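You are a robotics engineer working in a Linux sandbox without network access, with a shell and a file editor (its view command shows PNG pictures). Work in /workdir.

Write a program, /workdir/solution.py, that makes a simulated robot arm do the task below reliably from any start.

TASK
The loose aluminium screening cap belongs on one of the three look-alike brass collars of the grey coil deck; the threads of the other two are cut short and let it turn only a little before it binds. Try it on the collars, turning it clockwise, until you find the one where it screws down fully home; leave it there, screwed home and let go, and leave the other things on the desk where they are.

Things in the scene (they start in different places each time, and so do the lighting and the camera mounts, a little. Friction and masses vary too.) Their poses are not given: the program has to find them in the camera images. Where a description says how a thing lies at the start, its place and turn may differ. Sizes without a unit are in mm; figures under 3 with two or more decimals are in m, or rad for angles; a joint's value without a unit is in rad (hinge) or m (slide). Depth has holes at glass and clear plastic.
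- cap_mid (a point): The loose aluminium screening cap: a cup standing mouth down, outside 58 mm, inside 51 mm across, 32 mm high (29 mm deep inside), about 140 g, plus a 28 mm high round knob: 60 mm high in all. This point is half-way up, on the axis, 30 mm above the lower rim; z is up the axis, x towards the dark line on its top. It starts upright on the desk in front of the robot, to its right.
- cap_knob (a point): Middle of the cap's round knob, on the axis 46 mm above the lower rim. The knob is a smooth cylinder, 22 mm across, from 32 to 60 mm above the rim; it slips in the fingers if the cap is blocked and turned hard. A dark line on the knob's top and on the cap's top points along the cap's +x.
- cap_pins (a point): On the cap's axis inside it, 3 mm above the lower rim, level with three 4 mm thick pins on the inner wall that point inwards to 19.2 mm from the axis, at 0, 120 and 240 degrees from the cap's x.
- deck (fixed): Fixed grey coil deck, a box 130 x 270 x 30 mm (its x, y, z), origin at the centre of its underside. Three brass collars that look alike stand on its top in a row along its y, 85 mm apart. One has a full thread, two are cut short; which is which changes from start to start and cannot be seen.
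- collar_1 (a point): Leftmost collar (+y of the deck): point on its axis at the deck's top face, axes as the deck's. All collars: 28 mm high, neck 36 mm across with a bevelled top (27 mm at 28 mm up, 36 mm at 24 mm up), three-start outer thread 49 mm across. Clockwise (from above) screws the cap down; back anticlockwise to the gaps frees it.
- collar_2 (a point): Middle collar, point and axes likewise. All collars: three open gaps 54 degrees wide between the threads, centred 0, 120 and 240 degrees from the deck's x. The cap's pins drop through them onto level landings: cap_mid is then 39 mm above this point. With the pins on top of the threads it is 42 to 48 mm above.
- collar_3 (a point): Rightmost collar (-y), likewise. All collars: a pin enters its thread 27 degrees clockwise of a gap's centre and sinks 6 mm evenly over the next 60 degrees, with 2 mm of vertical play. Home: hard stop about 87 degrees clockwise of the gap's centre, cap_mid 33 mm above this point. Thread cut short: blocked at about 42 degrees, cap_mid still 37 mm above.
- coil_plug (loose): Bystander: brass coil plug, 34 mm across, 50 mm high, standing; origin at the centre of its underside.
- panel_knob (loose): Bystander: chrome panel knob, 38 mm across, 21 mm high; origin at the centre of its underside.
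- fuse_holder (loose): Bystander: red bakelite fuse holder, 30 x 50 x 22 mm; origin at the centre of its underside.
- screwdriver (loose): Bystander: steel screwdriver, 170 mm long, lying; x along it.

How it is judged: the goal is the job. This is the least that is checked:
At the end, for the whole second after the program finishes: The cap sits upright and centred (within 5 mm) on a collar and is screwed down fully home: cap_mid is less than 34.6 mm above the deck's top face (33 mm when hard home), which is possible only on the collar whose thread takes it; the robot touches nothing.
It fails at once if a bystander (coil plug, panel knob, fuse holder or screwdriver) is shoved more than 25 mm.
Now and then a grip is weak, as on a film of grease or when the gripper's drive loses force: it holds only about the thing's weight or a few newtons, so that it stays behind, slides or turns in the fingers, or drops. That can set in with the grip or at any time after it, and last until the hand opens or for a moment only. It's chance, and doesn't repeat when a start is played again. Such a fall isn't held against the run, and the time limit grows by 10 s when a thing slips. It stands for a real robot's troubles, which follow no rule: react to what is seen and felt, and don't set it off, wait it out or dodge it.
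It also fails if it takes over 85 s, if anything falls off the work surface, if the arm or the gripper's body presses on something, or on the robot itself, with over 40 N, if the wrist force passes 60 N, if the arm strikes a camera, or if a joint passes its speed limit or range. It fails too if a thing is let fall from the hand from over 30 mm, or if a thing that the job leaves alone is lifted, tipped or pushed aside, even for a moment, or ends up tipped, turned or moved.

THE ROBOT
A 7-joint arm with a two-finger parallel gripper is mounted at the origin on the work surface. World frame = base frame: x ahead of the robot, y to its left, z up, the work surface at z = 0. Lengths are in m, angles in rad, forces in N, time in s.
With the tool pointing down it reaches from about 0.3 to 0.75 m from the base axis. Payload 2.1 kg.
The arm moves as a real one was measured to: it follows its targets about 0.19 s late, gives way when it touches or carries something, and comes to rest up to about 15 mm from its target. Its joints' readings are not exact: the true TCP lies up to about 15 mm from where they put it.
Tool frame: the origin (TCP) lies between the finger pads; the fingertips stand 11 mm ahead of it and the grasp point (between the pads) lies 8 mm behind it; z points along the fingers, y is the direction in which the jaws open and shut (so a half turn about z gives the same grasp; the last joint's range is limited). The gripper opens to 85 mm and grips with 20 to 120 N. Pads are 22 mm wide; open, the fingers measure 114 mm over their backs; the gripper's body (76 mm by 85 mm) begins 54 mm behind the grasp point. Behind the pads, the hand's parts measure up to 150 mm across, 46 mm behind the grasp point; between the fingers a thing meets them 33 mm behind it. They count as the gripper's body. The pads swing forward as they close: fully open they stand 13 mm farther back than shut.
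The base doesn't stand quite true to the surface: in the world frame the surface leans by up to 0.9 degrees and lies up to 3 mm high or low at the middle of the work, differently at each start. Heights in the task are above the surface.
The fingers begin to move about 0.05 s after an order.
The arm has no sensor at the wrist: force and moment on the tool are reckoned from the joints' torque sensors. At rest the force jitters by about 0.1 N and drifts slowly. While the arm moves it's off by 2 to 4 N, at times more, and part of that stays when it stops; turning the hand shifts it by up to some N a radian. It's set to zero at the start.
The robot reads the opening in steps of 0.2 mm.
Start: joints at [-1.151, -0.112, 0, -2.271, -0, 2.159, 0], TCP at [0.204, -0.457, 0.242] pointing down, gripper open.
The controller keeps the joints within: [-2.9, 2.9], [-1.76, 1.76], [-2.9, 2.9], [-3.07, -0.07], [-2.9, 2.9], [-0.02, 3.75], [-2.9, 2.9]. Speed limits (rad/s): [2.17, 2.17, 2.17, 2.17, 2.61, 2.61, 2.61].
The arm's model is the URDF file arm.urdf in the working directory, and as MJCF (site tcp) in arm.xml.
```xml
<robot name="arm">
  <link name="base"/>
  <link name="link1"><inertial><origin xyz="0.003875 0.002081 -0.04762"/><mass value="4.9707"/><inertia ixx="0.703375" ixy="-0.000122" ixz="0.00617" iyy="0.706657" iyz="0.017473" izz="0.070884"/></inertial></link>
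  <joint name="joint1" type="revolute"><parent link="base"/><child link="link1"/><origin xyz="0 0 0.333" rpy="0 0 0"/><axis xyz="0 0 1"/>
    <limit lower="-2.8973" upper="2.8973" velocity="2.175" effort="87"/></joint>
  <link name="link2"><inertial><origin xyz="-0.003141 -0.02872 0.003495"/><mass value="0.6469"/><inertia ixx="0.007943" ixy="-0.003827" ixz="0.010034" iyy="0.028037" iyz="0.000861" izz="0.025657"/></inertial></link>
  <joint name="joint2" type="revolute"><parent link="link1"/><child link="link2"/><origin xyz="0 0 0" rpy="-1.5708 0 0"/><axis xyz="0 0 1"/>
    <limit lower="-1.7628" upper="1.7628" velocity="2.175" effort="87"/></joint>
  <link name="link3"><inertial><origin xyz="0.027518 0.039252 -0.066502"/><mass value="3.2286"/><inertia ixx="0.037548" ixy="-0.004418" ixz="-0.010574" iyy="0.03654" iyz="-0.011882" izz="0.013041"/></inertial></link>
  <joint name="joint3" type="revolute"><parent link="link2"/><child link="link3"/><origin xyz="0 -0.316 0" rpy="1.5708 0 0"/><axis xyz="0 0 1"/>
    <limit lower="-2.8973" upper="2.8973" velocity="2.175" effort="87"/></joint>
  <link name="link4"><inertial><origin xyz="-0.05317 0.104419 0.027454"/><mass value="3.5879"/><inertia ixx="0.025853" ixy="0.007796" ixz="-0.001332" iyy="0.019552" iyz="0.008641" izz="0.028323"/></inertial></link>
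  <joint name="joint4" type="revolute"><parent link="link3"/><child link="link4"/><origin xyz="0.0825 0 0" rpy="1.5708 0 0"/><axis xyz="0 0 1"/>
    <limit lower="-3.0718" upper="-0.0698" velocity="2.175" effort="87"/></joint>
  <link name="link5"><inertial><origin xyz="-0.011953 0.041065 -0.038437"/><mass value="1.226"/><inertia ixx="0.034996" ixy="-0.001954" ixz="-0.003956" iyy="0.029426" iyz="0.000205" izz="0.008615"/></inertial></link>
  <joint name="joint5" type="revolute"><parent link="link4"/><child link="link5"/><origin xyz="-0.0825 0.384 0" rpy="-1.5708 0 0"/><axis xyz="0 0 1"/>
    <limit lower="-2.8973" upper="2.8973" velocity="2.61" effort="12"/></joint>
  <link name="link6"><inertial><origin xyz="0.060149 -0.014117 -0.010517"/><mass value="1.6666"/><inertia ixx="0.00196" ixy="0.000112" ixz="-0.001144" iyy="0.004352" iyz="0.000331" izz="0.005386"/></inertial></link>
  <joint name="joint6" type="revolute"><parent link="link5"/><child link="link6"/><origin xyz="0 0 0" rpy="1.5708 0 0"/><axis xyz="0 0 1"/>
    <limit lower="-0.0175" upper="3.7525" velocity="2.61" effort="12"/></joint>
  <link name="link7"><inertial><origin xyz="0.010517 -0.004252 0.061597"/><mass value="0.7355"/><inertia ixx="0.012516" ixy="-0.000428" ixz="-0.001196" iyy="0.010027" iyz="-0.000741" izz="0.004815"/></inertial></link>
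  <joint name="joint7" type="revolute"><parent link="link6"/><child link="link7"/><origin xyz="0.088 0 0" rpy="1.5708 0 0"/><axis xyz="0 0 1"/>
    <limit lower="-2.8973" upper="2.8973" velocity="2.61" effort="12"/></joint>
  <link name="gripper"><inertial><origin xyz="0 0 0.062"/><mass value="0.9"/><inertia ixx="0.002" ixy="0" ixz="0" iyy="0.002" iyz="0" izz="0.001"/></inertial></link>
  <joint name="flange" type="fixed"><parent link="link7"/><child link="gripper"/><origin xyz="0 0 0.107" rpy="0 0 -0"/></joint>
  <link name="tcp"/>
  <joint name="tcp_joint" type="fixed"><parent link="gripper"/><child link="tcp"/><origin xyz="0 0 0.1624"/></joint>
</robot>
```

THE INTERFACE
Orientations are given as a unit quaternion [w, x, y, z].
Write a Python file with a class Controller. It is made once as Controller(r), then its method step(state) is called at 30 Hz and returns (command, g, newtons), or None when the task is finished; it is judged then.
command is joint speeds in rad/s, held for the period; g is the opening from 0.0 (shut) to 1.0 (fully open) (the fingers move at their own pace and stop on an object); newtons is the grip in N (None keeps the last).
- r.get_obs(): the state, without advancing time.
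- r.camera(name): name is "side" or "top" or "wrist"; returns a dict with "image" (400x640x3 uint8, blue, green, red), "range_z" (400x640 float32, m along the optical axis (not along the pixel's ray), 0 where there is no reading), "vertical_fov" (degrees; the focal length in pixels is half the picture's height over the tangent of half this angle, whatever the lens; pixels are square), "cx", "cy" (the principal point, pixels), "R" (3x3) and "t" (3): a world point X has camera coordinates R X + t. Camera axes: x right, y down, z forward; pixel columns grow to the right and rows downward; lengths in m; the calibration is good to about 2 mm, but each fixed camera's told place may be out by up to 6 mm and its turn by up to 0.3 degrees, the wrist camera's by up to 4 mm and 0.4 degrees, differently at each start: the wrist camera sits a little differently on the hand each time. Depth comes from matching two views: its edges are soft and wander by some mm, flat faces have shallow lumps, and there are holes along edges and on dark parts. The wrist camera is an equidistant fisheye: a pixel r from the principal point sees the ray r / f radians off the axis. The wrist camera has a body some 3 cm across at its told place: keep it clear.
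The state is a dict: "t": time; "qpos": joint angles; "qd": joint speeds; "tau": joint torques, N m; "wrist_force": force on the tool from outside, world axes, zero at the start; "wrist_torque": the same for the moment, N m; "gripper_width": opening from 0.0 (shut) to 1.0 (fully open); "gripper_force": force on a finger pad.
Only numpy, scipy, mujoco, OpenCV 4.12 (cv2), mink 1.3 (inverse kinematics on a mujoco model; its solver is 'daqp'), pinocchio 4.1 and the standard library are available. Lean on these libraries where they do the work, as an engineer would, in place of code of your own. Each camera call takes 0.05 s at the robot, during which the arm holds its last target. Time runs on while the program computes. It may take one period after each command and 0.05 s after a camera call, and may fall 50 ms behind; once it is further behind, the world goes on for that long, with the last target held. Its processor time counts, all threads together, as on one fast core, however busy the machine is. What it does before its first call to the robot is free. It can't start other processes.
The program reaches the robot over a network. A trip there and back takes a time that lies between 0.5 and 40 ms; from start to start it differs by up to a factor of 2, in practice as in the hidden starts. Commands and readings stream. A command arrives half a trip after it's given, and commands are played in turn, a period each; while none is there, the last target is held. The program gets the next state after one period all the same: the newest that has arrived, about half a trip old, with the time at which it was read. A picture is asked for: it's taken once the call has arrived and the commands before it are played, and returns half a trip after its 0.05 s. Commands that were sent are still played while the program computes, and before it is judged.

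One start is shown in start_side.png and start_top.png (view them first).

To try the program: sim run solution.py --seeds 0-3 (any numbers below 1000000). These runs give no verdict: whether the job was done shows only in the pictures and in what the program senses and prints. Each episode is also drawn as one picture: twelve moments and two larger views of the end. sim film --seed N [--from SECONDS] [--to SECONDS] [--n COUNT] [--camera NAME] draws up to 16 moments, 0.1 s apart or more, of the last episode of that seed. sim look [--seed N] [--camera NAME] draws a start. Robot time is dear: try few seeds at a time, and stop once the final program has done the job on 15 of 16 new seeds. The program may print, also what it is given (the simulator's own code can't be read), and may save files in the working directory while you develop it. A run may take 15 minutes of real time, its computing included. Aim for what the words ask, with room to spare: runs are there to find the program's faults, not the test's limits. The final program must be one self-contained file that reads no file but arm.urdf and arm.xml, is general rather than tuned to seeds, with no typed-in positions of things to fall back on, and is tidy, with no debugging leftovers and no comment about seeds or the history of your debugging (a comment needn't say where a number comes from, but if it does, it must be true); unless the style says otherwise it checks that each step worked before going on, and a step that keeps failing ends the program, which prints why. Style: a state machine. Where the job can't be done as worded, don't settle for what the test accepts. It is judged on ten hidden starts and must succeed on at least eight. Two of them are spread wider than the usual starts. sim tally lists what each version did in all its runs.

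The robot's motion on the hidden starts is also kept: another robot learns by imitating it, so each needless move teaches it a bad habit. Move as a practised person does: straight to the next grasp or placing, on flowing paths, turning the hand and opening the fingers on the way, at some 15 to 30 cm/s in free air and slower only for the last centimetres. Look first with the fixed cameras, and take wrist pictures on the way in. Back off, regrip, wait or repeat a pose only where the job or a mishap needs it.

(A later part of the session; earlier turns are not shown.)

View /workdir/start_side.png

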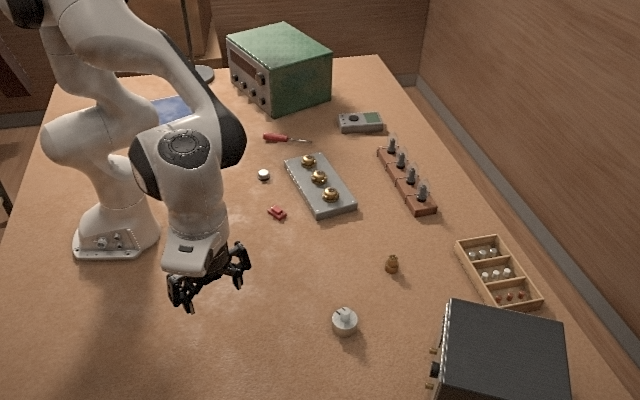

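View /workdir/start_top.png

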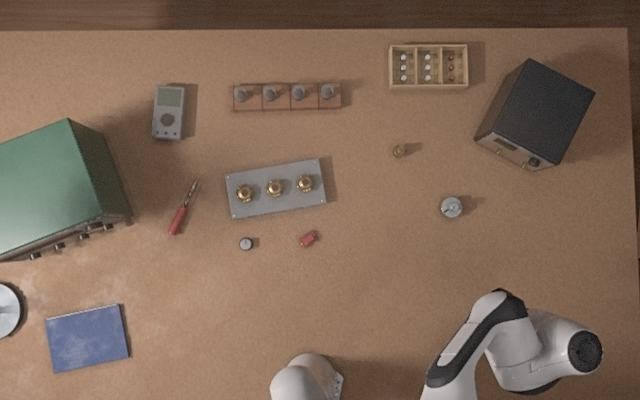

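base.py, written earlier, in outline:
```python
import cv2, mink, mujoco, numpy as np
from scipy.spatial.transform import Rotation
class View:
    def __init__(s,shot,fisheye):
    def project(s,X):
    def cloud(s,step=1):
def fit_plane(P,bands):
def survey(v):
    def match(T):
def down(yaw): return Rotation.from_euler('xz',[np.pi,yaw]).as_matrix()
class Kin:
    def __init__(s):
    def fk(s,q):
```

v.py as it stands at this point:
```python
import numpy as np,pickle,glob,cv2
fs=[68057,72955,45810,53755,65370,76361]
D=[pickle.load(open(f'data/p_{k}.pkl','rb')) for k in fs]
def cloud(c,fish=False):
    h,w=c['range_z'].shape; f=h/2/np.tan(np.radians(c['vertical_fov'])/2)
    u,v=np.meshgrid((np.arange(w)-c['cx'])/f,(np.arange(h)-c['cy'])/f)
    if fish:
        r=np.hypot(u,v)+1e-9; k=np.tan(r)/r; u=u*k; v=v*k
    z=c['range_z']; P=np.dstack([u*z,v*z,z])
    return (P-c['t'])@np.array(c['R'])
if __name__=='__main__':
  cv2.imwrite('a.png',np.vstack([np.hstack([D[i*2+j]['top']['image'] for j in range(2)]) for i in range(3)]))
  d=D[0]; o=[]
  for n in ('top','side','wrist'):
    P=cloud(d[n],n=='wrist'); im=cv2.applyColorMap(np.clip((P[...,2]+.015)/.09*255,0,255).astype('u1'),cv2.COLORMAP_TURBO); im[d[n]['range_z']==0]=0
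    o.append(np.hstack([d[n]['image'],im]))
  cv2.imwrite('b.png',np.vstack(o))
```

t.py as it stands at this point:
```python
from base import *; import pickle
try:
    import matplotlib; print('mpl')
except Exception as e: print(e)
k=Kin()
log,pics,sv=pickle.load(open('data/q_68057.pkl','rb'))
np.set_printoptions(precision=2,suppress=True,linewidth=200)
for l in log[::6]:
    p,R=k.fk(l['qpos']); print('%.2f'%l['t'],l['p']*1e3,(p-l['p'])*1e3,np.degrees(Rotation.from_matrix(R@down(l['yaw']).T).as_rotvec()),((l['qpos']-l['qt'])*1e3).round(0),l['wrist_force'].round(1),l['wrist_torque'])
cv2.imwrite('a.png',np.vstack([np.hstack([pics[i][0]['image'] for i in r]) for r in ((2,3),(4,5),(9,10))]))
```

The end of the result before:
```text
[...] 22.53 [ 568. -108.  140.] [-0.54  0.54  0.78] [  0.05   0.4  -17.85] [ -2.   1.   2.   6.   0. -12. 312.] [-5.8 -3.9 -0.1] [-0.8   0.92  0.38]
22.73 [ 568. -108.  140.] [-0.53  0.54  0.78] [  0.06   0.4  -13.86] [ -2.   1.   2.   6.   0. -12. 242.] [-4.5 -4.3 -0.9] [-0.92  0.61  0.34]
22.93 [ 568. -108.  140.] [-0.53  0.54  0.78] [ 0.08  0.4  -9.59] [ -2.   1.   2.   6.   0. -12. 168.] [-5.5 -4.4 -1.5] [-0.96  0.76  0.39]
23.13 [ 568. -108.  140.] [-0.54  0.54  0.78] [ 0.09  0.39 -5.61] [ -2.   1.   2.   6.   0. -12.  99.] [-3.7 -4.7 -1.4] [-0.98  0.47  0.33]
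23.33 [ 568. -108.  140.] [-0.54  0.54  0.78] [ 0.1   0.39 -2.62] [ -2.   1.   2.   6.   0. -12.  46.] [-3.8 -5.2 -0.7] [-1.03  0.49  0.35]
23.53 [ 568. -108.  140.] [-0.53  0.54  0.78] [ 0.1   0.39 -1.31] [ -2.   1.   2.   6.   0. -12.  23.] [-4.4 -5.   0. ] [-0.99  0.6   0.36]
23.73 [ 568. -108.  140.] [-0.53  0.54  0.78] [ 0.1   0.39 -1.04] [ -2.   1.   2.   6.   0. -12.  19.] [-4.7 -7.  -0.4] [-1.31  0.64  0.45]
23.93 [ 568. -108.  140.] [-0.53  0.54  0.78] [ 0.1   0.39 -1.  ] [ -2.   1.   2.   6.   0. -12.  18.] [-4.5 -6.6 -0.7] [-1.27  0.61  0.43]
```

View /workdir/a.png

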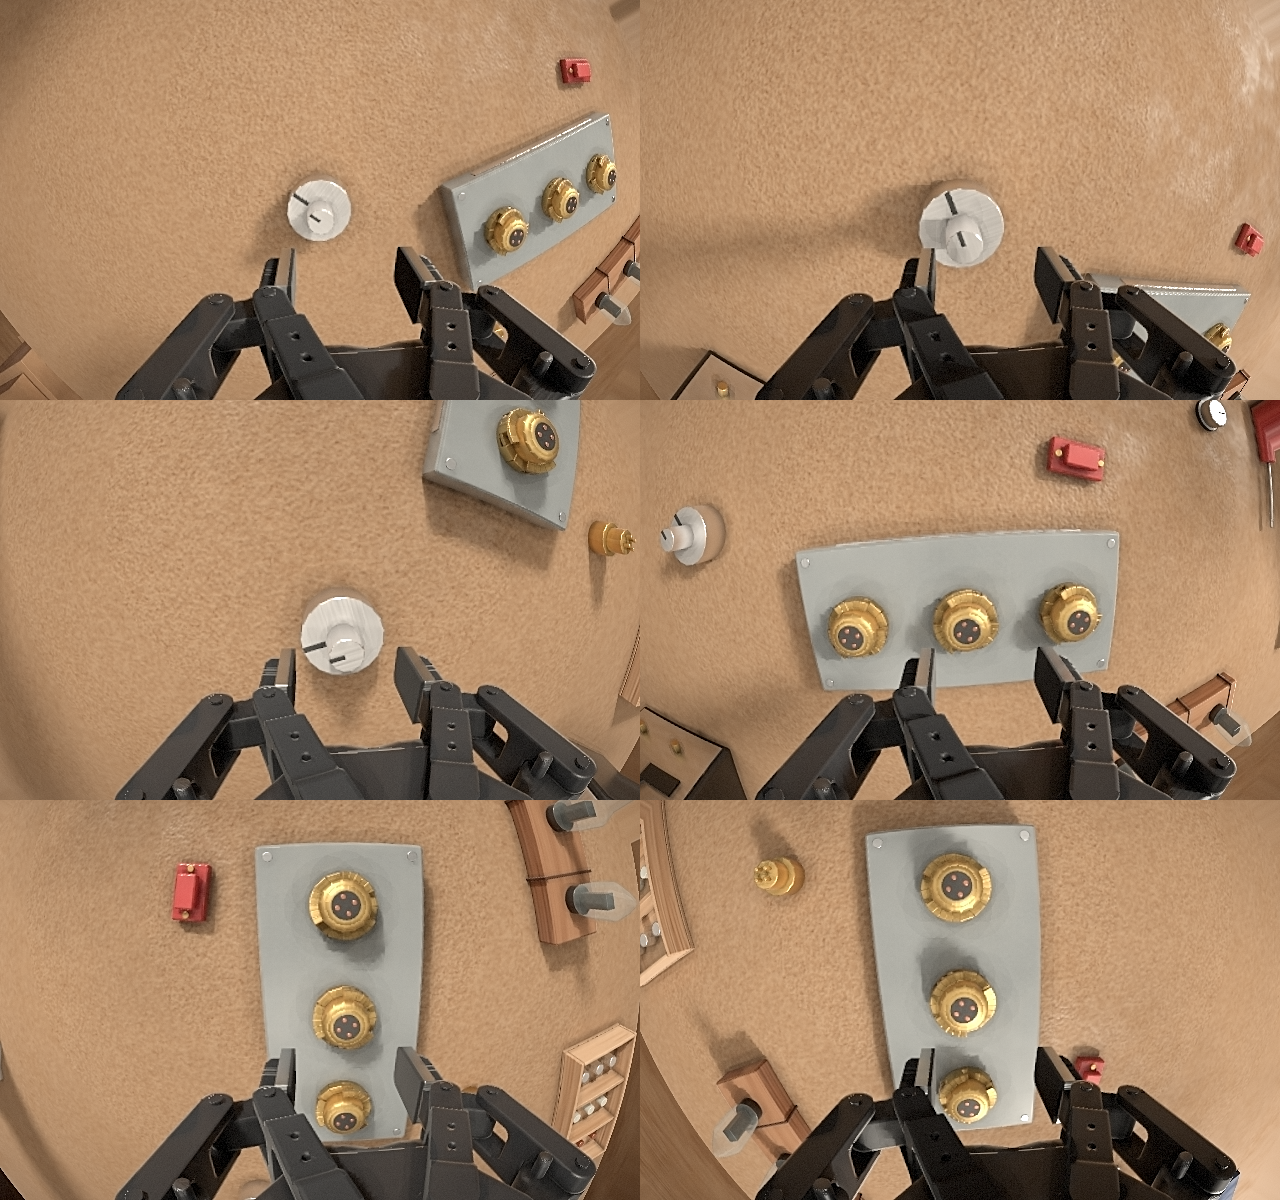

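```bash
cd /workdir; cat > id.py <<'E'
from base import *; import pickle
from scipy.optimize import least_squares
np.set_printoptions(precision=3,suppress=True,linewidth=200)
k=Kin(); m=k.m; d=mujoco.MjData(m)
def jac(q):
    d.qpos[:]=q; mujoco.mj_forward(m,d); J=np.zeros((6,7)); mujoco.mj_jacSite(m,d,J[:3],J[3:],0); Jf=np.zeros((6,7)); mujoco.mj_jacBody(m,d,Jf[:3],Jf[3:],m.body('gripper').id); return J,Jf
for f in (68057,72955):
  log,pics,sv=pickle.load(open(f'data/q_{f}.pkl','rb'))
  t=np.array([l['t'] for l in log]); q=np.array([l['qpos'] for l in log]); qd=np.array([l['qd'] for l in log]); qt=np.array([l['qt'] for l in log])
  qt=qt+(np.array([-1.151,-.112,0,-2.271,0,2.159,0])-q[0])
  Js=[jac(x) for x in q]
  for w in (0,1):
   J=np.array([j[w] for j in Js])
   K=np.diag([40,30,50,25,35,25,10])+np.einsum('nij,i,nik->njk',J,[750]*3+[15]*3,J)
   Dm=np.diag([4,6,5,5,3,2,1])+np.einsum('nij,i,nik->njk',J,[37]*3+[2]*3,J)
   for delay in (.03,.06,.09,.12):
    e=np.array([np.interp(t-delay,t,qt[:,j]) for j in range(7)]).T-q
    a=np.einsum('njk,nk->nj',K,e); b=np.einsum('njk,nk->nj',Dm,qd); o=[]
    for j in (0,1,3,5,6):
        s=abs(qd[:,j])>.01; A=np.c_[b[s,j],np.sign(qd[s,j]),np.ones(s.sum())]; c=np.linalg.lstsq(A,a[s,j],rcond=None)[0]; o.append(np.r_[c,np.std(A@c-a[s,j])].round(2))
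    print(w,delay,*o)
   if f==68057: print(np.c_[t,a][260:520:12])
E
python id.py
cat > t.py <<'E'
from base import *; import pickle
k=Kin()
np.set_printoptions(precision=2,suppress=True,linewidth=200)
for f in (68057,72955):
  log,pics,sv=pickle.load(open(f'data/q_{f}.pkl','rb')); print(sv[0]*1e3)
  for c,s0,s1 in pics:
    w=View(c,True); P=w.cloud(3); p,R=k.fk(s1['qpos']); P=P[(abs(P[:,2])<.02)&(np.hypot(*(P-w.eye)[:,:2].T)<.2)]; pl=fit_plane(P,(.02,.008,.003)); p0,R0=k.fk(s0['qpos'])
    print(pl[:2]*1e3,round((pl@[*p[:2],1])*1e3,1),R.T@(w.eye-p)*1e3,R0.T@(w.eye-p0)*1e3,s1['t']-s0['t'],s1['gripper_width'])
log,pics,sv=pickle.load(open(f'data/q_72955.pkl','rb')); o=[]
from v import cloud
for i,(x,y) in ((3,(245,160)),(5,(245,160)),(9,(265,60))):
    c=pics[i][0]; P=cloud(c,True); im=cv2.applyColorMap(np.clip((P[...,2]+.015)/.09*255,0,255).astype('u1'),cv2.COLORMAP_TURBO); im[c['range_z']==0]=0
    o.append(np.hstack([cv2.resize(a[y:y+110,x:x+160],None,fx=4,fy=4,interpolation=cv2.INTER_CUBIC) for a in (c['image'],im)]))
cv2.imwrite('a.png',np.vstack(o))
E
python t.py
```

View /workdir/a.png

```text
0 0.03 [2.51 1.28 0.57 3.46] [ 2.58  1.39 -2.31  1.91] [2.25 1.92 1.05 1.09] [5.19 0.61 0.21 0.45] [ 1.65  0.4  -0.02  0.58]
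0 0.06 [2.13 1.18 0.39 2.64] [ 2.28  1.33 -2.28  1.56] [1.88 1.92 1.05 0.89] [4.58 0.63 0.22 0.44] [ 1.41  0.38 -0.02  0.34]
0 0.09 [1.73 1.09 0.26 1.96] [ 1.96  1.29 -2.24  1.26] [1.48 1.91 1.07 0.73] [3.95 0.65 0.24 0.43] [ 1.17  0.38 -0.03  0.14]
0 0.12 [1.32 1.02 0.15 1.41] [ 1.6   1.26 -2.19  0.99] [1.05 1.91 1.09 0.63] [3.29 0.67 0.26 0.43] [ 0.92  0.38 -0.03  0.04]
[[ 9.133  0.337 -0.998 -0.601  2.199 -0.278 -0.058 -0.437]
 [ 9.592  0.397 -1.007 -0.547  2.441 -0.265  0.039 -0.431]
 [ 9.992  1.213 -0.844  0.192  3.738 -0.109  0.558 -0.402]
 [10.392  1.083 -0.95   0.07   2.605 -0.109  0.087 -0.356]
 [10.792  1.048 -1.028  0.038  2.245 -0.115 -0.04  -0.355]
 [11.192  0.653 -0.783 -0.325  0.394 -0.192 -0.699 -0.369]
 [11.592 -0.246 -1.819 -1.14  -1.763 -0.368 -1.414 -0.401]
 [11.992 -0.202 -3.011 -1.049 -0.608 -0.36  -0.927 -0.412]
 [12.442  0.135 -2.899 -0.742 -0.721 -0.296 -0.963 -0.4  ]
 [12.842  2.745 -2.953  1.634 -0.882  0.29  -0.97  -0.152]
 [13.242  1.125 -2.933  0.146 -0.608  0.165 -0.783  0.146]
 [13.642  1.055 -2.933  0.081 -0.528  0.155 -0.742  0.149]
 [14.042 -0.87  -2.986 -1.602 -0.205 -0.217 -0.621  0.065]
 [14.442 -1.674 -3.095 -1.805  0.56  -0.484 -0.333 -0.297]
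 [14.842 -0.652 -3.108 -0.869  0.654 -0.356 -0.297 -0.393]
 [15.292 -0.654 -3.432 -0.87   0.875 -0.357 -0.29  -0.393]
 [15.692 -0.656 -5.    -0.868  1.679 -0.357 -0.877 -0.393]
 [16.092 -0.65  -3.318 -0.858  0.894 -0.358 -0.974 -0.393]
 [16.492 -0.649 -3.154 -0.857  0.833 -0.358 -0.936 -0.393]
 [16.892 -0.647 -1.088 -0.856 -0.618 -0.358 -0.991 -0.393]
 [17.292 -0.637  0.933 -0.849 -0.932 -0.356  0.029 -0.393]
 [17.692 -0.635 -0.454 -0.848  0.339 -0.356  0.593 -0.393]]
1 0.03 [2.51 1.33 0.66 3.45] [ 2.62  1.82 -2.21  1.79] [2.73 1.32 0.78 0.97] [2.76 0.33 0.18 0.24] [ 1.65  0.4  -0.02  0.58]
1 0.06 [2.12 1.22 0.49 2.64] [ 2.32  1.76 -2.2   1.43] [2.37 1.29 0.81 0.76] [2.32 0.35 0.18 0.22] [ 1.41  0.38 -0.02  0.34]
1 0.09 [1.72 1.13 0.36 1.95] [ 1.98  1.72 -2.18  1.11] [1.98 1.27 0.85 0.58] [1.89 0.37 0.18 0.2 ] [ 1.17  0.38 -0.03  0.14]
1 0.12 [1.31 1.06 0.26 1.4 ] [ 1.63  1.69 -2.16  0.83] [1.57 1.26 0.9  0.44] [1.45 0.4  0.19 0.19] [ 0.92  0.38 -0.03  0.04]
[[ 9.133  0.505 -0.7   -0.416  2.275 -0.214 -0.267 -0.437]
 [ 9.592  0.563 -0.639 -0.367  2.447 -0.211 -0.24  -0.431]
 [ 9.992  1.378 -0.071  0.322  3.362 -0.194 -0.121 -0.402]
 [10.392  1.273 -0.528  0.228  2.562 -0.176 -0.244 -0.356]
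 [10.792  1.243 -0.72   0.203  2.295 -0.176 -0.262 -0.355]
 [11.192  0.856 -0.968 -0.125  0.919 -0.186 -0.431 -0.369]
 [11.592 -0.026 -2.756 -0.863 -0.705 -0.208 -0.446 -0.401]
 [11.992  0.006 -3.774 -0.788  0.112 -0.21  -0.173 -0.412]
 [12.442  0.343 -3.678 -0.503  0.023 -0.203 -0.192 -0.4  ]
 [12.842  2.953 -3.782  1.697 -0.133 -0.08  -0.165 -0.152]
 [13.242  1.329 -3.66   0.297  0.002  0.036 -0.088  0.146]
 [13.642  1.258 -3.633  0.236  0.052  0.038 -0.074  0.149]
 [14.042 -0.685 -3.596 -1.344  0.288 -0.008 -0.039  0.065]
 [14.442 -1.61  -3.5   -1.617  0.847 -0.148  0.044 -0.297]
 [14.842 -0.588 -3.488 -0.741  0.916 -0.183  0.054 -0.393]
 [15.292 -0.589 -3.812 -0.742  1.137 -0.183  0.061 -0.393]
 [15.692 -0.589 -5.568 -0.74   2.394 -0.183 -0.271 -0.393]
 [16.092 -0.587 -3.825 -0.738  1.646 -0.183 -0.398 -0.393]
 [16.492 -0.587 -3.642 -0.738  1.555 -0.182 -0.382 -0.393]
 [16.892 -0.586 -1.585 -0.739  0.112 -0.182 -0.429 -0.393]
 [17.292 -0.582  0.882 -0.737 -0.968 -0.181  0.056 -0.393]
 [17.692 -0.581 -0.331 -0.736 -0.083 -0.181  0.386 -0.393]]
0 0.03 [2.46 1.44 0.98 4.06] [ 3.    0.25 -1.8   1.72] [2.63 1.3  0.92 1.7 ] [4.99 0.54 0.01 0.48] [ 1.62  0.48 -0.    0.6 ]
0 0.06 [2.09 1.29 0.77 3.04] [ 2.6   0.39 -1.76  1.38] [2.25 1.3  0.9  1.22] [4.38 0.56 0.   0.43] [ 1.39  0.44 -0.01  0.36]
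0 0.09 [1.7  1.16 0.59 2.19] [ 2.18  0.54 -1.73  1.06] [1.85 1.29 0.89 0.83] [3.74 0.58 0.01 0.41] [ 1.16  0.41 -0.02  0.15]
0 0.12 [1.29 1.06 0.46 1.5 ] [ 1.75  0.69 -1.68  0.78] [1.44 1.29 0.89 0.55] [3.08 0.61 0.01 0.42] [ 0.91  0.4  -0.03  0.06]
1 0.03 [2.46 1.46 1.04 4.09] [ 2.75  1.01 -1.8   1.65] [2.54 1.38 0.72 1.44] [ 3.76  0.17 -0.    0.25] [ 1.62  0.48 -0.    0.6 ]
1 0.06 [2.08 1.3  0.82 3.07] [ 2.41  1.12 -1.82  1.3 ] [2.18 1.37 0.73 1.04] [3.18 0.21 0.01 0.23] [ 1.39  0.44 -0.01  0.36]
1 0.09 [1.69 1.18 0.65 2.21] [ 2.06  1.22 -1.82  0.99] [1.81 1.35 0.75 0.69] [2.58 0.25 0.03 0.2 ] [ 1.16  0.41 -0.02  0.15]
1 0.12 [1.29 1.07 0.52 1.52] [ 1.69  1.33 -1.82  0.73] [1.42 1.34 0.78 0.44] [1.99 0.3  0.04 0.18] [ 0.91  0.4  -0.03  0.06]
[-1.74  7.68  3.95]
[-17.11 -20.29] 5.2 [ -73.64   15.94 -131.06] [ -73.64   15.94 -131.06] 0.2583 0.9989929742388759
[ -0.34 -22.92] 6.3 [ -75.01   17.01 -131.83] [ -73.37   15.67 -130.9 ] 0.05840000000000001 0.6010889929742389
[ -0.23 -23.21] 6.4 [ -73.64   15.94 -131.06] [ -73.64   15.94 -131.06] 0.04999999999999982 0.6010889929742389
[  4.84 -21.1 ] 6.4 [ -73.64   15.93 -131.06] [ -73.64   15.94 -131.06] 0.04999999999999982 0.6010889929742389
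[ -1.65 -17.18] 6.3 [ -73.64   15.94 -131.06] [ -73.64   15.94 -131.06] 0.04999999999999982 0.6010889929742389
[ 14.2  -18.83] 8.7 [ -73.64   15.94 -131.06] [ -73.64   15.94 -131.06] 0.05829999999999913 0.6010889929742389
[ 14.45 -18.98] 8.8 [ -73.64   15.94 -131.03] [ -73.64   15.94 -131.06] 0.05000000000000071 0.6010889929742389
[ 14.47 -18.95] 8.8 [ -73.64   15.94 -131.06] [ -73.64   15.94 -131.06] 0.05000000000000071 0.6010889929742389
[ 14.29 -18.95] 8.7 [ -73.64   15.94 -131.06] [ -73.64   15.94 -131.06] 0.05000000000000071 0.6010889929742389
[  9.02 -13.59] 8.6 [ -73.64   15.94 -131.06] [ -73.64   15.94 -131.06] 0.05829999999999913 0.6010889929742389
[ 19.54 -14.43] 8.7 [ -73.65   15.94 -131.06] [ -73.64   15.94 -131.06] 0.05000000000000071 0.6010889929742389
[-12.51   4.07   2.19]
[-25.38 -28.6 ] 11.2 [ -73.64   15.94 -131.06] [ -73.64   15.94 -131.06] 0.25 0.9989929742388759
[ -6.94 -28.26] 8.1 [ -73.9    17.79 -131.78] [ -73.64   15.94 -131.06] 0.050000000000000044 0.6010889929742389
[ -6.7  -27.88] 8.1 [ -73.64   15.94 -131.06] [ -73.64   15.94 -131.06] 0.05830000000000002 0.6010889929742389
[ -3.67 -24.14] 7.7 [ -73.64   15.94 -131.06] [ -73.64   15.94 -131.06] 0.04999999999999982 0.6010889929742389
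[ -6.29 -24.62] 7.8 [ -73.64   15.94 -131.06] [ -73.64   15.94 -131.06] 0.04999999999999982 0.6010889929742389
[ 12.79 -13.84] 6.9 [ -73.64   15.94 -131.06] [ -73.64   15.94 -131.06] 0.049999999999998934 0.6010889929742389
[ 12.91 -14.05] 6.8 [ -73.64   15.94 -131.06] [ -73.64   15.94 -131.06] 0.05000000000000071 0.6010889929742389
[ 12.72 -13.86] 6.8 [ -73.64   15.94 -131.06] [ -73.64   15.94 -131.06] 0.05000000000000071 0.6010889929742389
[ 13.12 -13.89] 6.8 [ -73.64   15.94 -131.06] [ -73.64   15.94 -131.06] 0.05840000000000245 0.6010889929742389
[  9.72 -14.96] 6.9 [ -73.64   15.94 -131.06] [ -73.64   15.94 -131.06] 0.05000000000000071 0.6010889929742389
[ 11.64 -11.09] 6.8 [ -73.65   15.94 -131.06] [ -73.65   15.94 -131.06] 0.04999999999999716 0.6010889929742389
```

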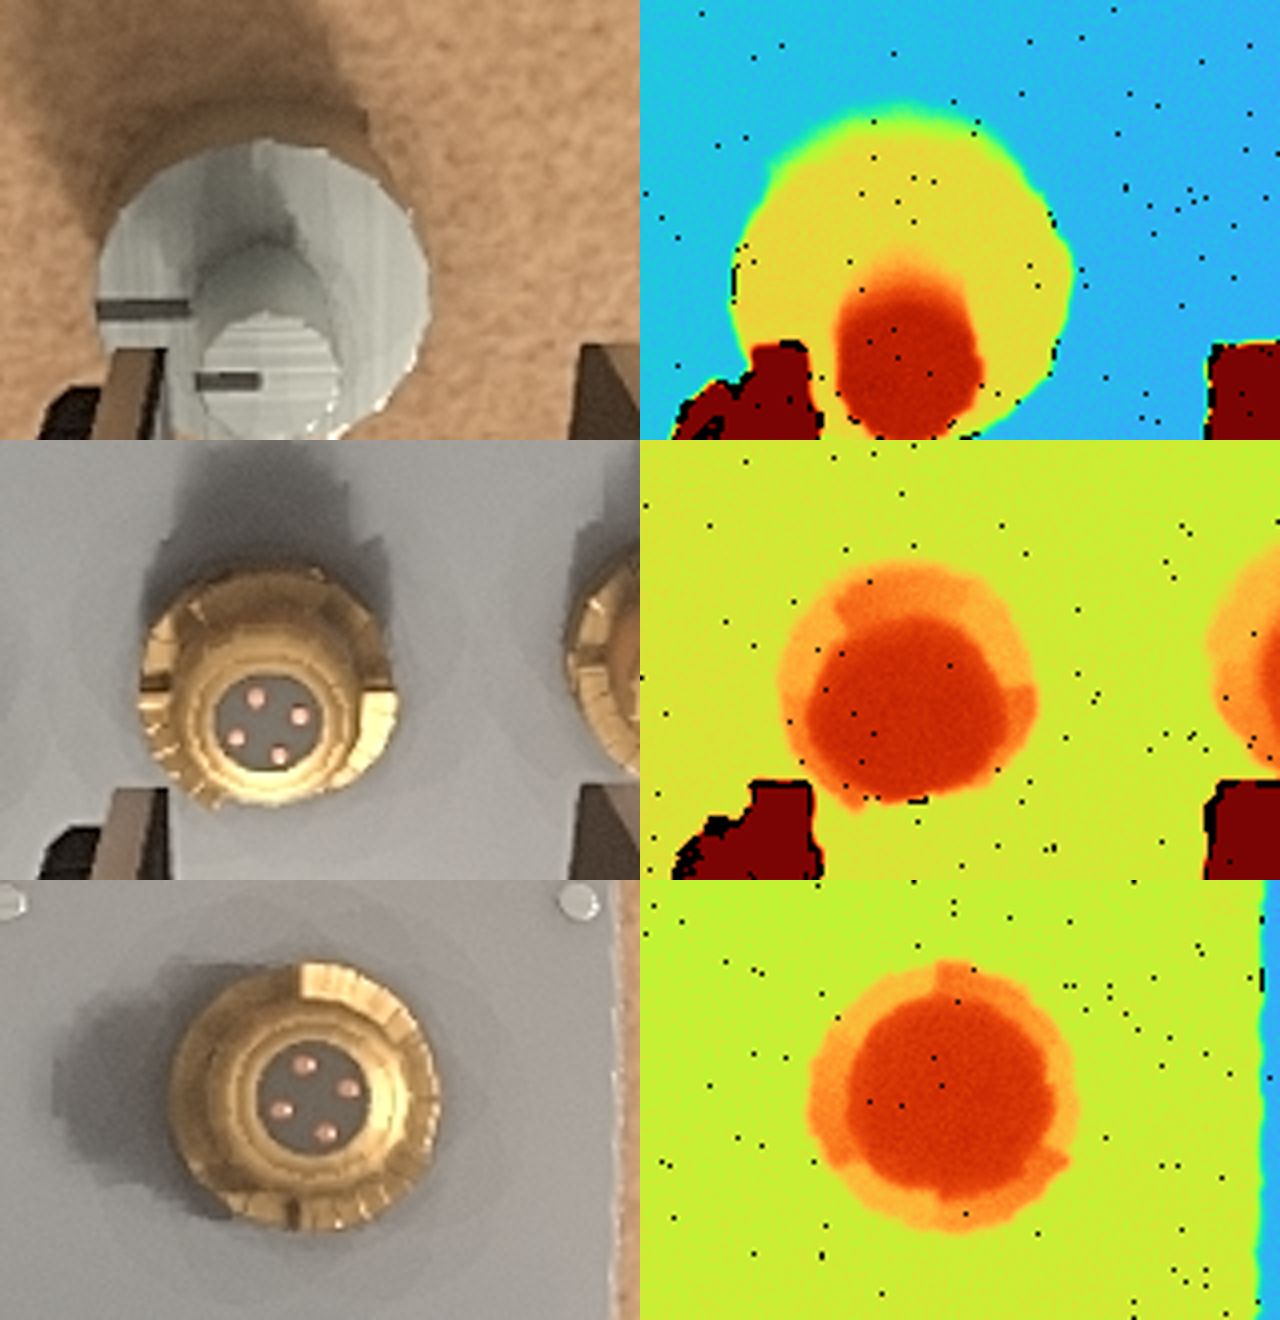

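```bash
cd /workdir; cat > p1.py <<'E'
"""Screw the screening cap home on the one collar whose thread takes it.

The top camera finds the cap and the deck. The wrist camera refines both on the
way in: faces from depth, centres and angles from colour. The cap is tried on
the collars in turn, nearest first. The wrist torque tells when it stops; its
seen angle and height tell whether it is home, bound, or slipping in the fingers.

Poses are 4x4 matrices in the world frame as the joint readings give it. The
cap's origin is the centre of its rim, the deck's the centre of its top face.
"""
from collections import deque

import cv2
import mink
import mujoco
import numpy as np
from scipy.spatial.transform import Rotation

cv2.setNumThreads(1)

DT = 1 / 30
DEG = np.pi / 180

# The parts.
CAP_RADIUS, CAP_TOP = 0.029, 0.032
KNOB_RADIUS, KNOB_TOP = 0.011, 0.060
DECK_HALF, DECK_TOP = np.array([0.065, 0.135]), 0.030
COLLAR_Y = (0.085, 0.0, -0.085)
COLLAR_TOP, SOCKET_RADIUS = 0.028, 0.010
PIN_PITCH = 120 * DEG
ENTRY_TURN, BIND_TURN, HOME_TURN = 27 * DEG, 42 * DEG, 87 * DEG
LANDING_RIM, HOME_RIM = 0.009, 0.003    # the rim's height above the deck


# ---------------------------------------------------------------- geometry

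def wrap(angle, period=2 * np.pi):
    return (angle + period / 2) % period - period / 2


def make_pose(position, yaw=0.0, lean=(0.0, 0.0)):
    """A frame turned by yaw, then leant by a horizontal rotation vector."""
    pose = np.eye(4)
    pose[:3, :3] = (Rotation.from_rotvec([*lean, 0]) * Rotation.from_rotvec([0, 0, yaw])).as_matrix()
    pose[:3, 3] = position
    return pose


def lean_of(normal):
    sine = np.hypot(normal[0], normal[1]) + 1e-12
    return np.array([-normal[1], normal[0]]) * np.arctan2(sine, normal[2]) / sine


def yaw_of(pose):
    return np.arctan2(pose[1, 0] - pose[0, 1], pose[0, 0] + pose[1, 1])


def shifted(pose, x=0.0, y=0.0, z=0.0, yaw=0.0):
    return pose @ make_pose([x, y, z], yaw)


def to_world(pose, points):
    return points @ pose[:3, :3].T + pose[:3, 3]


def to_local(pose, points):
    return (points - pose[:3, 3]) @ pose[:3, :3]


def settle_on(pose, points, bands):
    """The pose laid onto the main plane of the points, or None if there are too few."""
    if len(points) < 40:
        return None
    local = to_local(pose, points)
    design = np.c_[local[:, :2], np.ones(len(local))]
    heights = np.sort(local[:, 2])
    crowd = np.searchsorted(heights, heights + bands[0]) - np.arange(len(heights))
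    plane = np.array([0, 0, heights[crowd.argmax()] + bands[0] / 2])
    for band in bands:
        near = abs(design @ plane - local[:, 2]) < band
        if near.sum() < 40:
            return None
        plane = np.linalg.lstsq(design[near], local[near, 2], rcond=None)[0]
    return pose @ make_pose([0, 0, plane[2]], lean=lean_of([-plane[0], -plane[1], 1]))


def collar_distance(x, y):
    return np.min([np.hypot(x, y - centre) for centre in COLLAR_Y], axis=0)


# -------------------------------------------------------------- perception

class View:
    """One colour and depth picture with its camera model."""

    def __init__(self, shot, fisheye):
        self.image, self.depth, self.fisheye = shot["image"], shot["range_z"], fisheye
        self.focal = len(self.depth) / 2 / np.tan(shot["vertical_fov"] * DEG / 2)
        self.centre = np.array([shot["cx"], shot["cy"]])
        extrinsic = np.eye(4)
        extrinsic[:3, :3], extrinsic[:3, 3] = shot["R"], shot["t"]
        self.pose = np.linalg.inv(extrinsic)

    def cloud(self, step):
        depth = self.depth[::step, ::step]
        rows, cols = np.nonzero(depth > 0)
        rays = (np.c_[cols, rows] * step - self.centre) / self.focal
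        if self.fisheye:
            angle = np.hypot(*rays.T) + 1e-9
            rays *= (np.tan(angle) / angle)[:, None]
        return to_world(self.pose, np.c_[rays, np.ones(len(rays))] * depth[rows, cols, None])

    def sample(self, pose, x, y):
        """Colours on a grid in the pose's plane, and how far behind it the depth lies (NaN: hole)."""
        points = to_world(np.linalg.inv(self.pose) @ pose, np.dstack([x, y, np.zeros_like(x)]))
        across, along = np.hypot(points[..., 0], points[..., 1]) + 1e-12, points[..., 2]
        scale = np.arctan2(across, along) / across if self.fisheye else 1 / along
        pixels = (points[..., :2] * scale[..., None] * self.focal + self.centre).astype(np.float32)
        colour = cv2.remap(self.image, pixels, None, cv2.INTER_LINEAR).astype(np.float32)
        depth = cv2.remap(self.depth, pixels, None, cv2.INTER_NEAREST)
        return colour, np.where(depth > 0, depth - along, np.nan)


class DeskMap:
    """Heights above the desk over the arm's reach, from the top camera."""

    LOW, HIGH, CELL = np.array([0.15, -0.65]), np.array([0.90, 0.55]), 0.005

    def __init__(self, view):
        self.shape = np.round((self.HIGH - self.LOW) / self.CELL).astype(int)
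        points, cells = self.cells_of(view.cloud(1))
        self.desk = settle_on(np.eye(4), points[::11], (0.015, 0.008, 0.005))
        heights = np.clip(to_local(self.desk, points)[:, 2], 0, 0.1)
        total, count = (np.bincount(cells, w, self.shape.prod()) for w in (heights, None))
        self.heights = (total / np.maximum(count, 1)).reshape(self.shape).astype(np.float32)

    def cells_of(self, points):
        """Those of the points that lie on the map, and their flat cell numbers."""
        index = np.floor((points[:, :2] - self.LOW) / self.CELL).astype(int)
        inside = np.all((index >= 0) & (index < self.shape), axis=1)
        return points[inside], np.ravel_multi_index(index[inside].T, self.shape)

    def grid(self, half):
        return np.mgrid[-half:half + 1, -half:half + 1] * self.CELL

    def match(self, relief, mask):
        """The relative misfit and the place of the best match of a relief."""
        relief = cv2.GaussianBlur(relief.astype(np.float32), (0, 0), 1.0)
        misfit = cv2.matchTemplate(self.heights, relief, cv2.TM_SQDIFF, mask=mask.astype(np.float32))
        best = np.unravel_index(misfit.argmin(), misfit.shape)
        return misfit[best] / (relief ** 2).sum(), self.LOW + (np.array(best) + len(relief) / 2) * self.CELL

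    def find_cap(self):
        radius = np.hypot(*self.grid(9))
        relief = np.select([radius < KNOB_RADIUS, radius < CAP_RADIUS], [KNOB_TOP, CAP_TOP])
        misfit, place = self.match(relief, radius < CAP_RADIUS + 0.016)
        return shifted(self.desk, *place) if misfit < 0.25 else None

    def find_deck(self):
        u, v = self.grid(33)

        def match_at(yaw):
            x, y = u * np.cos(yaw) + v * np.sin(yaw), v * np.cos(yaw) - u * np.sin(yaw)
            outside = np.maximum(abs(x) - DECK_HALF[0], abs(y) - DECK_HALF[1])
            relief = DECK_TOP * (outside < 0) + COLLAR_TOP * (collar_distance(x, y) < 0.019)
            return *self.match(relief, outside < 0.015), yaw

        yaw = 0.0
        for turns in (np.arange(-72, 73, 12), np.arange(-6, 7, 2)):
            misfit, place, yaw = min(map(match_at, yaw + turns * DEG), key=lambda found: found[0])
        return shifted(self.desk, *place, DECK_TOP, yaw) if misfit < 0.25 else None


def find_disc(view, pose, radius, reach):
    """Centre (x, y in the pose's plane) of a round face, and the share of its outline that shows."""
    cell = 0.0005
    ring_half = int(radius / cell) + 4
    half = ring_half + int(reach / cell)
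    colour, behind = view.sample(pose, *np.mgrid[-half:half + 1, -half:half + 1] * cell)
    colour = cv2.GaussianBlur(np.log(colour + 20), (0, 0), 1.0)
    dx, dy = (cv2.Sobel(colour, cv2.CV_32F, *order, scale=1 / 8) for order in ((0, 1), (1, 0)))
    weight = (~(behind < -0.012) / ((dx * dx + dy * dy).sum(2) + 0.001)).astype(np.float32)
    edges = np.dstack([(dx * dx - dy * dy).sum(2) * weight, (2 * dx * dy).sum(2) * weight])

    x, y = np.mgrid[-ring_half:ring_half + 1, -ring_half:ring_half + 1]
    ring, angle = np.exp(-0.5 * (np.hypot(x, y) - radius / cell) ** 2), np.arctan2(y, x)
    outline = np.dstack([ring * np.cos(2 * angle), ring * np.sin(2 * angle)]) / ring.sum()
    score = cv2.matchTemplate(edges, outline.astype(np.float32), cv2.TM_CCORR)
    best = np.array(np.unravel_index(score.argmax(), score.shape))
    if best.min() < 2 or best.max() > len(score) - 3:
        return np.zeros(2), 0.0
    peak = score[best[0] - 2:best[0] + 3, best[1] - 2:best[1] + 3]
    peak = np.maximum(peak - np.median(peak), 1e-9)
    fine = (np.mgrid[-2:3, -2:3] * peak).sum((1, 2)) / peak.sum()
    return (best + fine - len(score) // 2) * cell, score.max()


def find_line(view, cap):
    """Angle of the cap's dark line in the given cap frame, or None if it does not show."""
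    angles = np.arange(360)[:, None] * DEG
    evidence = np.zeros(len(angles))
    for height, along in ((KNOB_TOP, np.arange(0.002, 0.010, 0.0005)),
                          (CAP_TOP, np.arange(0.013, 0.028, 0.001))):
        face, strips, visible = shifted(cap, z=height), [], True
        for aside in (0.0, -0.003, 0.003, -0.001, 0.001):
            colour, behind = view.sample(face, along * np.cos(angles) - aside * np.sin(angles),
                                         along * np.sin(angles) + aside * np.cos(angles))
            strips.append(np.log(colour.mean(2) + 10))
            visible &= ~(abs(behind) > 0.006)
        darker = np.minimum(strips[1], strips[2]) - (strips[0] + strips[3] + strips[4]) / 3
        evidence += (np.clip(darker, 0, 1) * visible).mean(1)
    if evidence.max() < 0.12:
        return None
    near = evidence.argmax() + np.arange(-15, 16)
    return np.average(near, weights=np.maximum(evidence[near % 360] - 0.6 * evidence.max(), 0)) * DEG


def measure_cap(view, points, guess, reach):
    """The cap's pose from a wrist picture, or None if it is not within reach of the guess."""
    def top_face(pose, outer, depth):
        local = to_local(pose, points)
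        radius = np.hypot(local[:, 0], local[:, 1])
        on_face = (radius > KNOB_RADIUS + 0.004) & (radius < outer) & (abs(local[:, 2]) < depth)
        return settle_on(pose, points[on_face], (0.003, 0.0015, 0.001))

    top = shifted(guess, z=CAP_TOP)
    points = points[np.all(abs(points - top[:3, 3]) < 0.07, axis=1)]
    for search, depth in ((reach, 0.022), (0.003, 0.004)):
        top = top_face(top, CAP_RADIUS - 0.004, depth)
        if top is None:
            return None
        centre, share = find_disc(view, top, CAP_RADIUS, search)
        if share < 0.15:
            return None
        top = shifted(top, *centre)
    cap = shifted(top, z=-CAP_TOP)
    line = find_line(view, cap)
    return None if line is None else shifted(cap, yaw=line)


def measure_deck(view, points, guess, reach):
    """The deck's pose from a wrist picture, and the number of collars that fixed it."""
    local = to_local(guess, points)
    near = np.all(abs(local) < [*(DECK_HALF - 0.01), 0.02], axis=1)
    bare = collar_distance(local[near, 0], local[near, 1]) > 0.034
    deck = settle_on(guess, points[near][bare], (0.005, 0.002, 0.001))
    if deck is None:
        return guess, 0
    along, seen = [], []
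    for y in COLLAR_Y:
        centre, share = find_disc(view, shifted(deck, 0, y, COLLAR_TOP), SOCKET_RADIUS, reach)
        if share > 0.6:
            along.append(y)
            seen.append(centre + [0, y])
    if not seen:
        return deck, 0
    row = seen[0] - seen[-1]
    if abs(np.hypot(*row) - (along[0] - along[-1])) > 0.003:
        return deck, 0
    yaw = np.arctan2(-row[0], row[1]) if len(seen) > 1 else 0.0
    return shifted(shifted(deck, *np.mean(seen, axis=0), yaw=yaw), y=-np.mean(along)), len(seen)
E
cat > t.py <<'E'
from p1 import *; import p1,pickle,time
from v import D
np.set_printoptions(precision=2,suppress=True,linewidth=200)
def sh(p): return None if p is None else np.r_[p[:3,3]*1e3,yaw_of(p)/DEG,lean_of(p[:3,2])/DEG]
from base import Kin; k=Kin()
for d in D:
    t=time.time(); m=DeskMap(View(d['top'],False)); c,dk=m.find_cap(),m.find_deck(); t=time.time()-t
    w=View(d['wrist'],True); print(sh(c),sh(dk),round(t,2),sh(measure_cap(w,w.cloud(2),c,.03)))
    p,R=k.fk(d['st2']['qpos']); L=(w.cloud(1)-p)@R*1e3
    for s in (1,-1):
        F=L[(L[:,2]>-30)&(L[:,2]<-8)&(s*L[:,1]>30)&(s*L[:,1]<70)&(abs(L[:,0])<25)]; print('      ',len(F),np.percentile(F[:,0],[5,20,40]),np.percentile(s*F[:,1],[5,20,95]))
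for i,f in enumerate((68057,72955)):
  log,pics,sv=pickle.load(open(f'data/q_{f}.pkl','rb')); m=DeskMap(View(D[i]['top'],False)); c0,d0=m.find_cap(),m.find_deck()
  for c,s0,s1 in pics:
    t=time.time(); w=View(c,True); P=w.cloud(2); t1=time.time(); c=measure_cap(w,P,c0,.03); t2=time.time(); dk,n=measure_deck(w,P,d0,.025); t3=time.time()
    print(sh(c),sh(dk),n,np.diff([t,t1,t2,t3])*1e3)
  w=View(pics[5][0],True); dk,n=measure_deck(w,w.cloud(2),d0,.025)
  for r in (.009,.0095,.01,.0105,.011): print(r,[ (lambda a:(a[0]*1e3,round(float(a[1]),2)))(find_disc(w,shifted(dk,0,y,.028),r,.01)) for y in COLLAR_Y])
E
OMP_NUM_THREADS=1 python t.py
```

```text
[ 412.5  -332.49    0.52    0.      0.45    0.11] [ 567.56 -107.73   31.98  -16.      0.45    0.11] 0.21 None
       994 [-9.47 -8.93 -7.09] [40.13 40.38 52.88]
       1140 [-9.54 -8.78 -4.75] [44.71 45.04 56.17]
[ 382.46 -247.49   -3.7     0.      0.24    0.71] [522.83 167.39  26.28  12.     0.24   0.71] 0.19 None
       1026 [-10.09  -9.55  -7.47] [43.8  44.29 56.56]
       1221 [-10.29  -9.62  -6.53] [40.42 40.84 52.  ]
[ 612.5  -232.49   -1.7     0.      0.69   -0.14] [542.42  32.13  31.31 -12.     0.69  -0.14] 0.15 None
       1047 [-8.69 -8.19 -6.28] [40.93 41.2  53.4 ]
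       1164 [-8.67 -7.99 -4.79] [43.58 43.91 55.73]
[ 422.47 -242.5    -2.44    0.     -0.02   -0.72] [692.07 -62.49  30.9    2.    -0.02  -0.72] 0.14 [ 413.59 -246.51   -7.88  173.03   -1.54   -0.66]
       1003 [-11.63 -11.16  -9.02] [41.37 41.61 53.91]
       1125 [-11.66 -11.02  -7.56] [43.71 44.02 54.1 ]
[ 427.48 -232.5    -2.99    0.     -0.1     0.53] [607.75 142.55  24.68 -12.    -0.1    0.53] 0.17 [ 419.28 -240.34   -2.48   75.26   -2.34    2.28]
       1037 [-12.08 -11.58  -9.75] [41.33 41.62 53.97]
       1267 [-12.46 -11.74  -8.47] [43.19 43.61 54.4 ]
[ 577.5  -322.47   -6.67    0.      0.76   -0.04] [617.48 167.08  29.86  -8.     0.76  -0.04] 0.18 None
       1029 [-14.19 -13.75 -12.42] [40.54 40.95 54.  ]
       1144 [-13.5  -12.84  -9.46] [44.53 44.82 55.78]
None [ 556.89 -112.46   22.2   -13.05   -1.13    0.92] 2 [11.94  4.02 28.69]
[ 415.   -346.1     6.77 -158.53   -1.43   -0.1 ] [ 566.12 -113.79   31.15  -12.4    -1.33    0.  ] 3 [ 5.64 31.93 35.8 ]
[ 415.07 -346.04    6.73 -158.3    -1.48   -0.12] [ 566.05 -113.72   31.19  -12.3    -1.33    0.  ] 3 [ 8.2  30.95 21.  ]
[ 415.67 -342.32    6.51 -159.76   -1.44   -0.18] [ 567.56 -107.73   32.05  -16.     -1.17   -0.32] 0 [ 5.67 34.78 24.97]
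[ 415.69 -345.53    6.39 -158.58   -1.13    0.21] [ 571.09 -114.78   32.4   -16.     -0.83    0.03] 1 [ 7.98 42.96 30.29]
[ 426.47 -346.72   11.25 -158.86   -1.75   -0.72] [ 576.27 -114.58   38.83  -12.28   -1.12   -0.85] 3 [ 7.69 44.96 35.22]
[ 426.82 -346.5    11.24 -157.77   -1.4    -1.31] [ 576.19 -114.88   38.72  -12.26   -1.11   -0.85] 3 [ 8.63 46.06 35.17]
[ 426.16 -347.16   11.36 -159.32   -2.32   -0.4 ] [ 576.23 -114.75   38.75  -12.27   -1.1    -0.81] 3 [ 8.43 40.07 23.31]
[ 426.57 -346.77   11.31 -157.45   -1.58   -0.87] [ 576.29 -114.92   38.77  -12.27   -1.1    -0.83] 3 [ 6.77 35.27 30.42]
None [ 574.92 -118.65   38.66  -12.27   -0.79   -0.53] 3 [ 5.83  1.93 22.26]
None [ 572.61 -113.64   38.77  -12.37   -0.83   -1.18] 3 [ 7.21  2.57 35.06]
0.009 [(array([0.39, 0.69]), 0.81), (array([0.17, 0.35]), 0.83), (array([ 0.08, -0.3 ]), 0.82)]
0.0095 [(array([0.11, 0.41]), 0.91), (array([0.02, 0.14]), 0.92), (array([ 0.05, -0.42]), 0.91)]
0.01 [(array([0.01, 0.26]), 0.93), (array([-0.03,  0.05]), 0.93), (array([ 0.03, -0.37]), 0.92)]
0.0105 [(array([0.07, 0.12]), 0.85), (array([ 0.06, -0.3 ]), 0.85), (array([ 0.03, -0.29]), 0.85)]
0.011 [(array([ 0.44, -0.47]), 0.71), (array([-0.13, -0.63]), 0.78), (array([ 0.22, -0.34]), 0.78)]
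None [522.83 167.39  26.28  12.     0.24   0.71] 0 [7.89 2.18 2.8 ]
None [516.16 150.17  25.78  14.75  -1.51   0.41] 2 [ 6.23 20.35 24.49]
None [515.94 149.76  25.85  14.9   -1.59   0.42] 2 [ 6.22 19.83 24.57]
[ 386.61 -263.73    7.97  -90.04   -1.59   -0.39] [520.64 154.54  27.35  12.01  -1.31   0.06] 1 [ 5.09 36.08 26.13]
[ 383.45 -262.46    7.78  -90.39   -1.5     0.22] [522.83 167.39  26.28  12.     0.24   0.71] 0 [ 7.93 28.04  2.65]
None [536.23 155.07  36.88  14.5   -0.77  -0.79] 3 [ 6.05  3.27 30.46]
None [536.28 154.73  36.68  14.44  -0.78  -0.75] 3 [11.04 25.24 34.65]
None [536.41 154.8   36.74  14.47  -0.78  -0.79] 3 [10.53 25.72 30.97]
None [536.42 154.76  36.83  14.44  -0.78  -0.77] 3 [ 7.66 24.18 28.38]
None [533.39 154.84  36.86  14.57  -0.83  -0.62] 3 [ 6.08  1.99 25.97]
None [536.57 157.85  36.78  14.43  -0.65  -0.71] 3 [ 5.94  1.81 29.62]
0.009 [(array([ 0.14, -0.03]), 0.8), (array([0.13, 0.07]), 0.8), (array([0.56, 0.18]), 0.8)]
0.0095 [(array([ 0.12, -0.12]), 0.89), (array([ 0.03, -0.01]), 0.9), (array([0.17, 0.09]), 0.9)]
0.01 [(array([ 0.03, -0.11]), 0.86), (array([-0.03, -0.01]), 0.88), (array([0.03, 0.08]), 0.9)]
0.0105 [(array([-0.43,  0.16]), 0.76), (array([-0.49,  0.18]), 0.8), (array([-0.19, -0.08]), 0.8)]
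0.011 [(array([-0.84, -0.11]), 0.65), (array([-0.63,  0.13]), 0.73), (array([-0.73,  0.14]), 0.68)]
```

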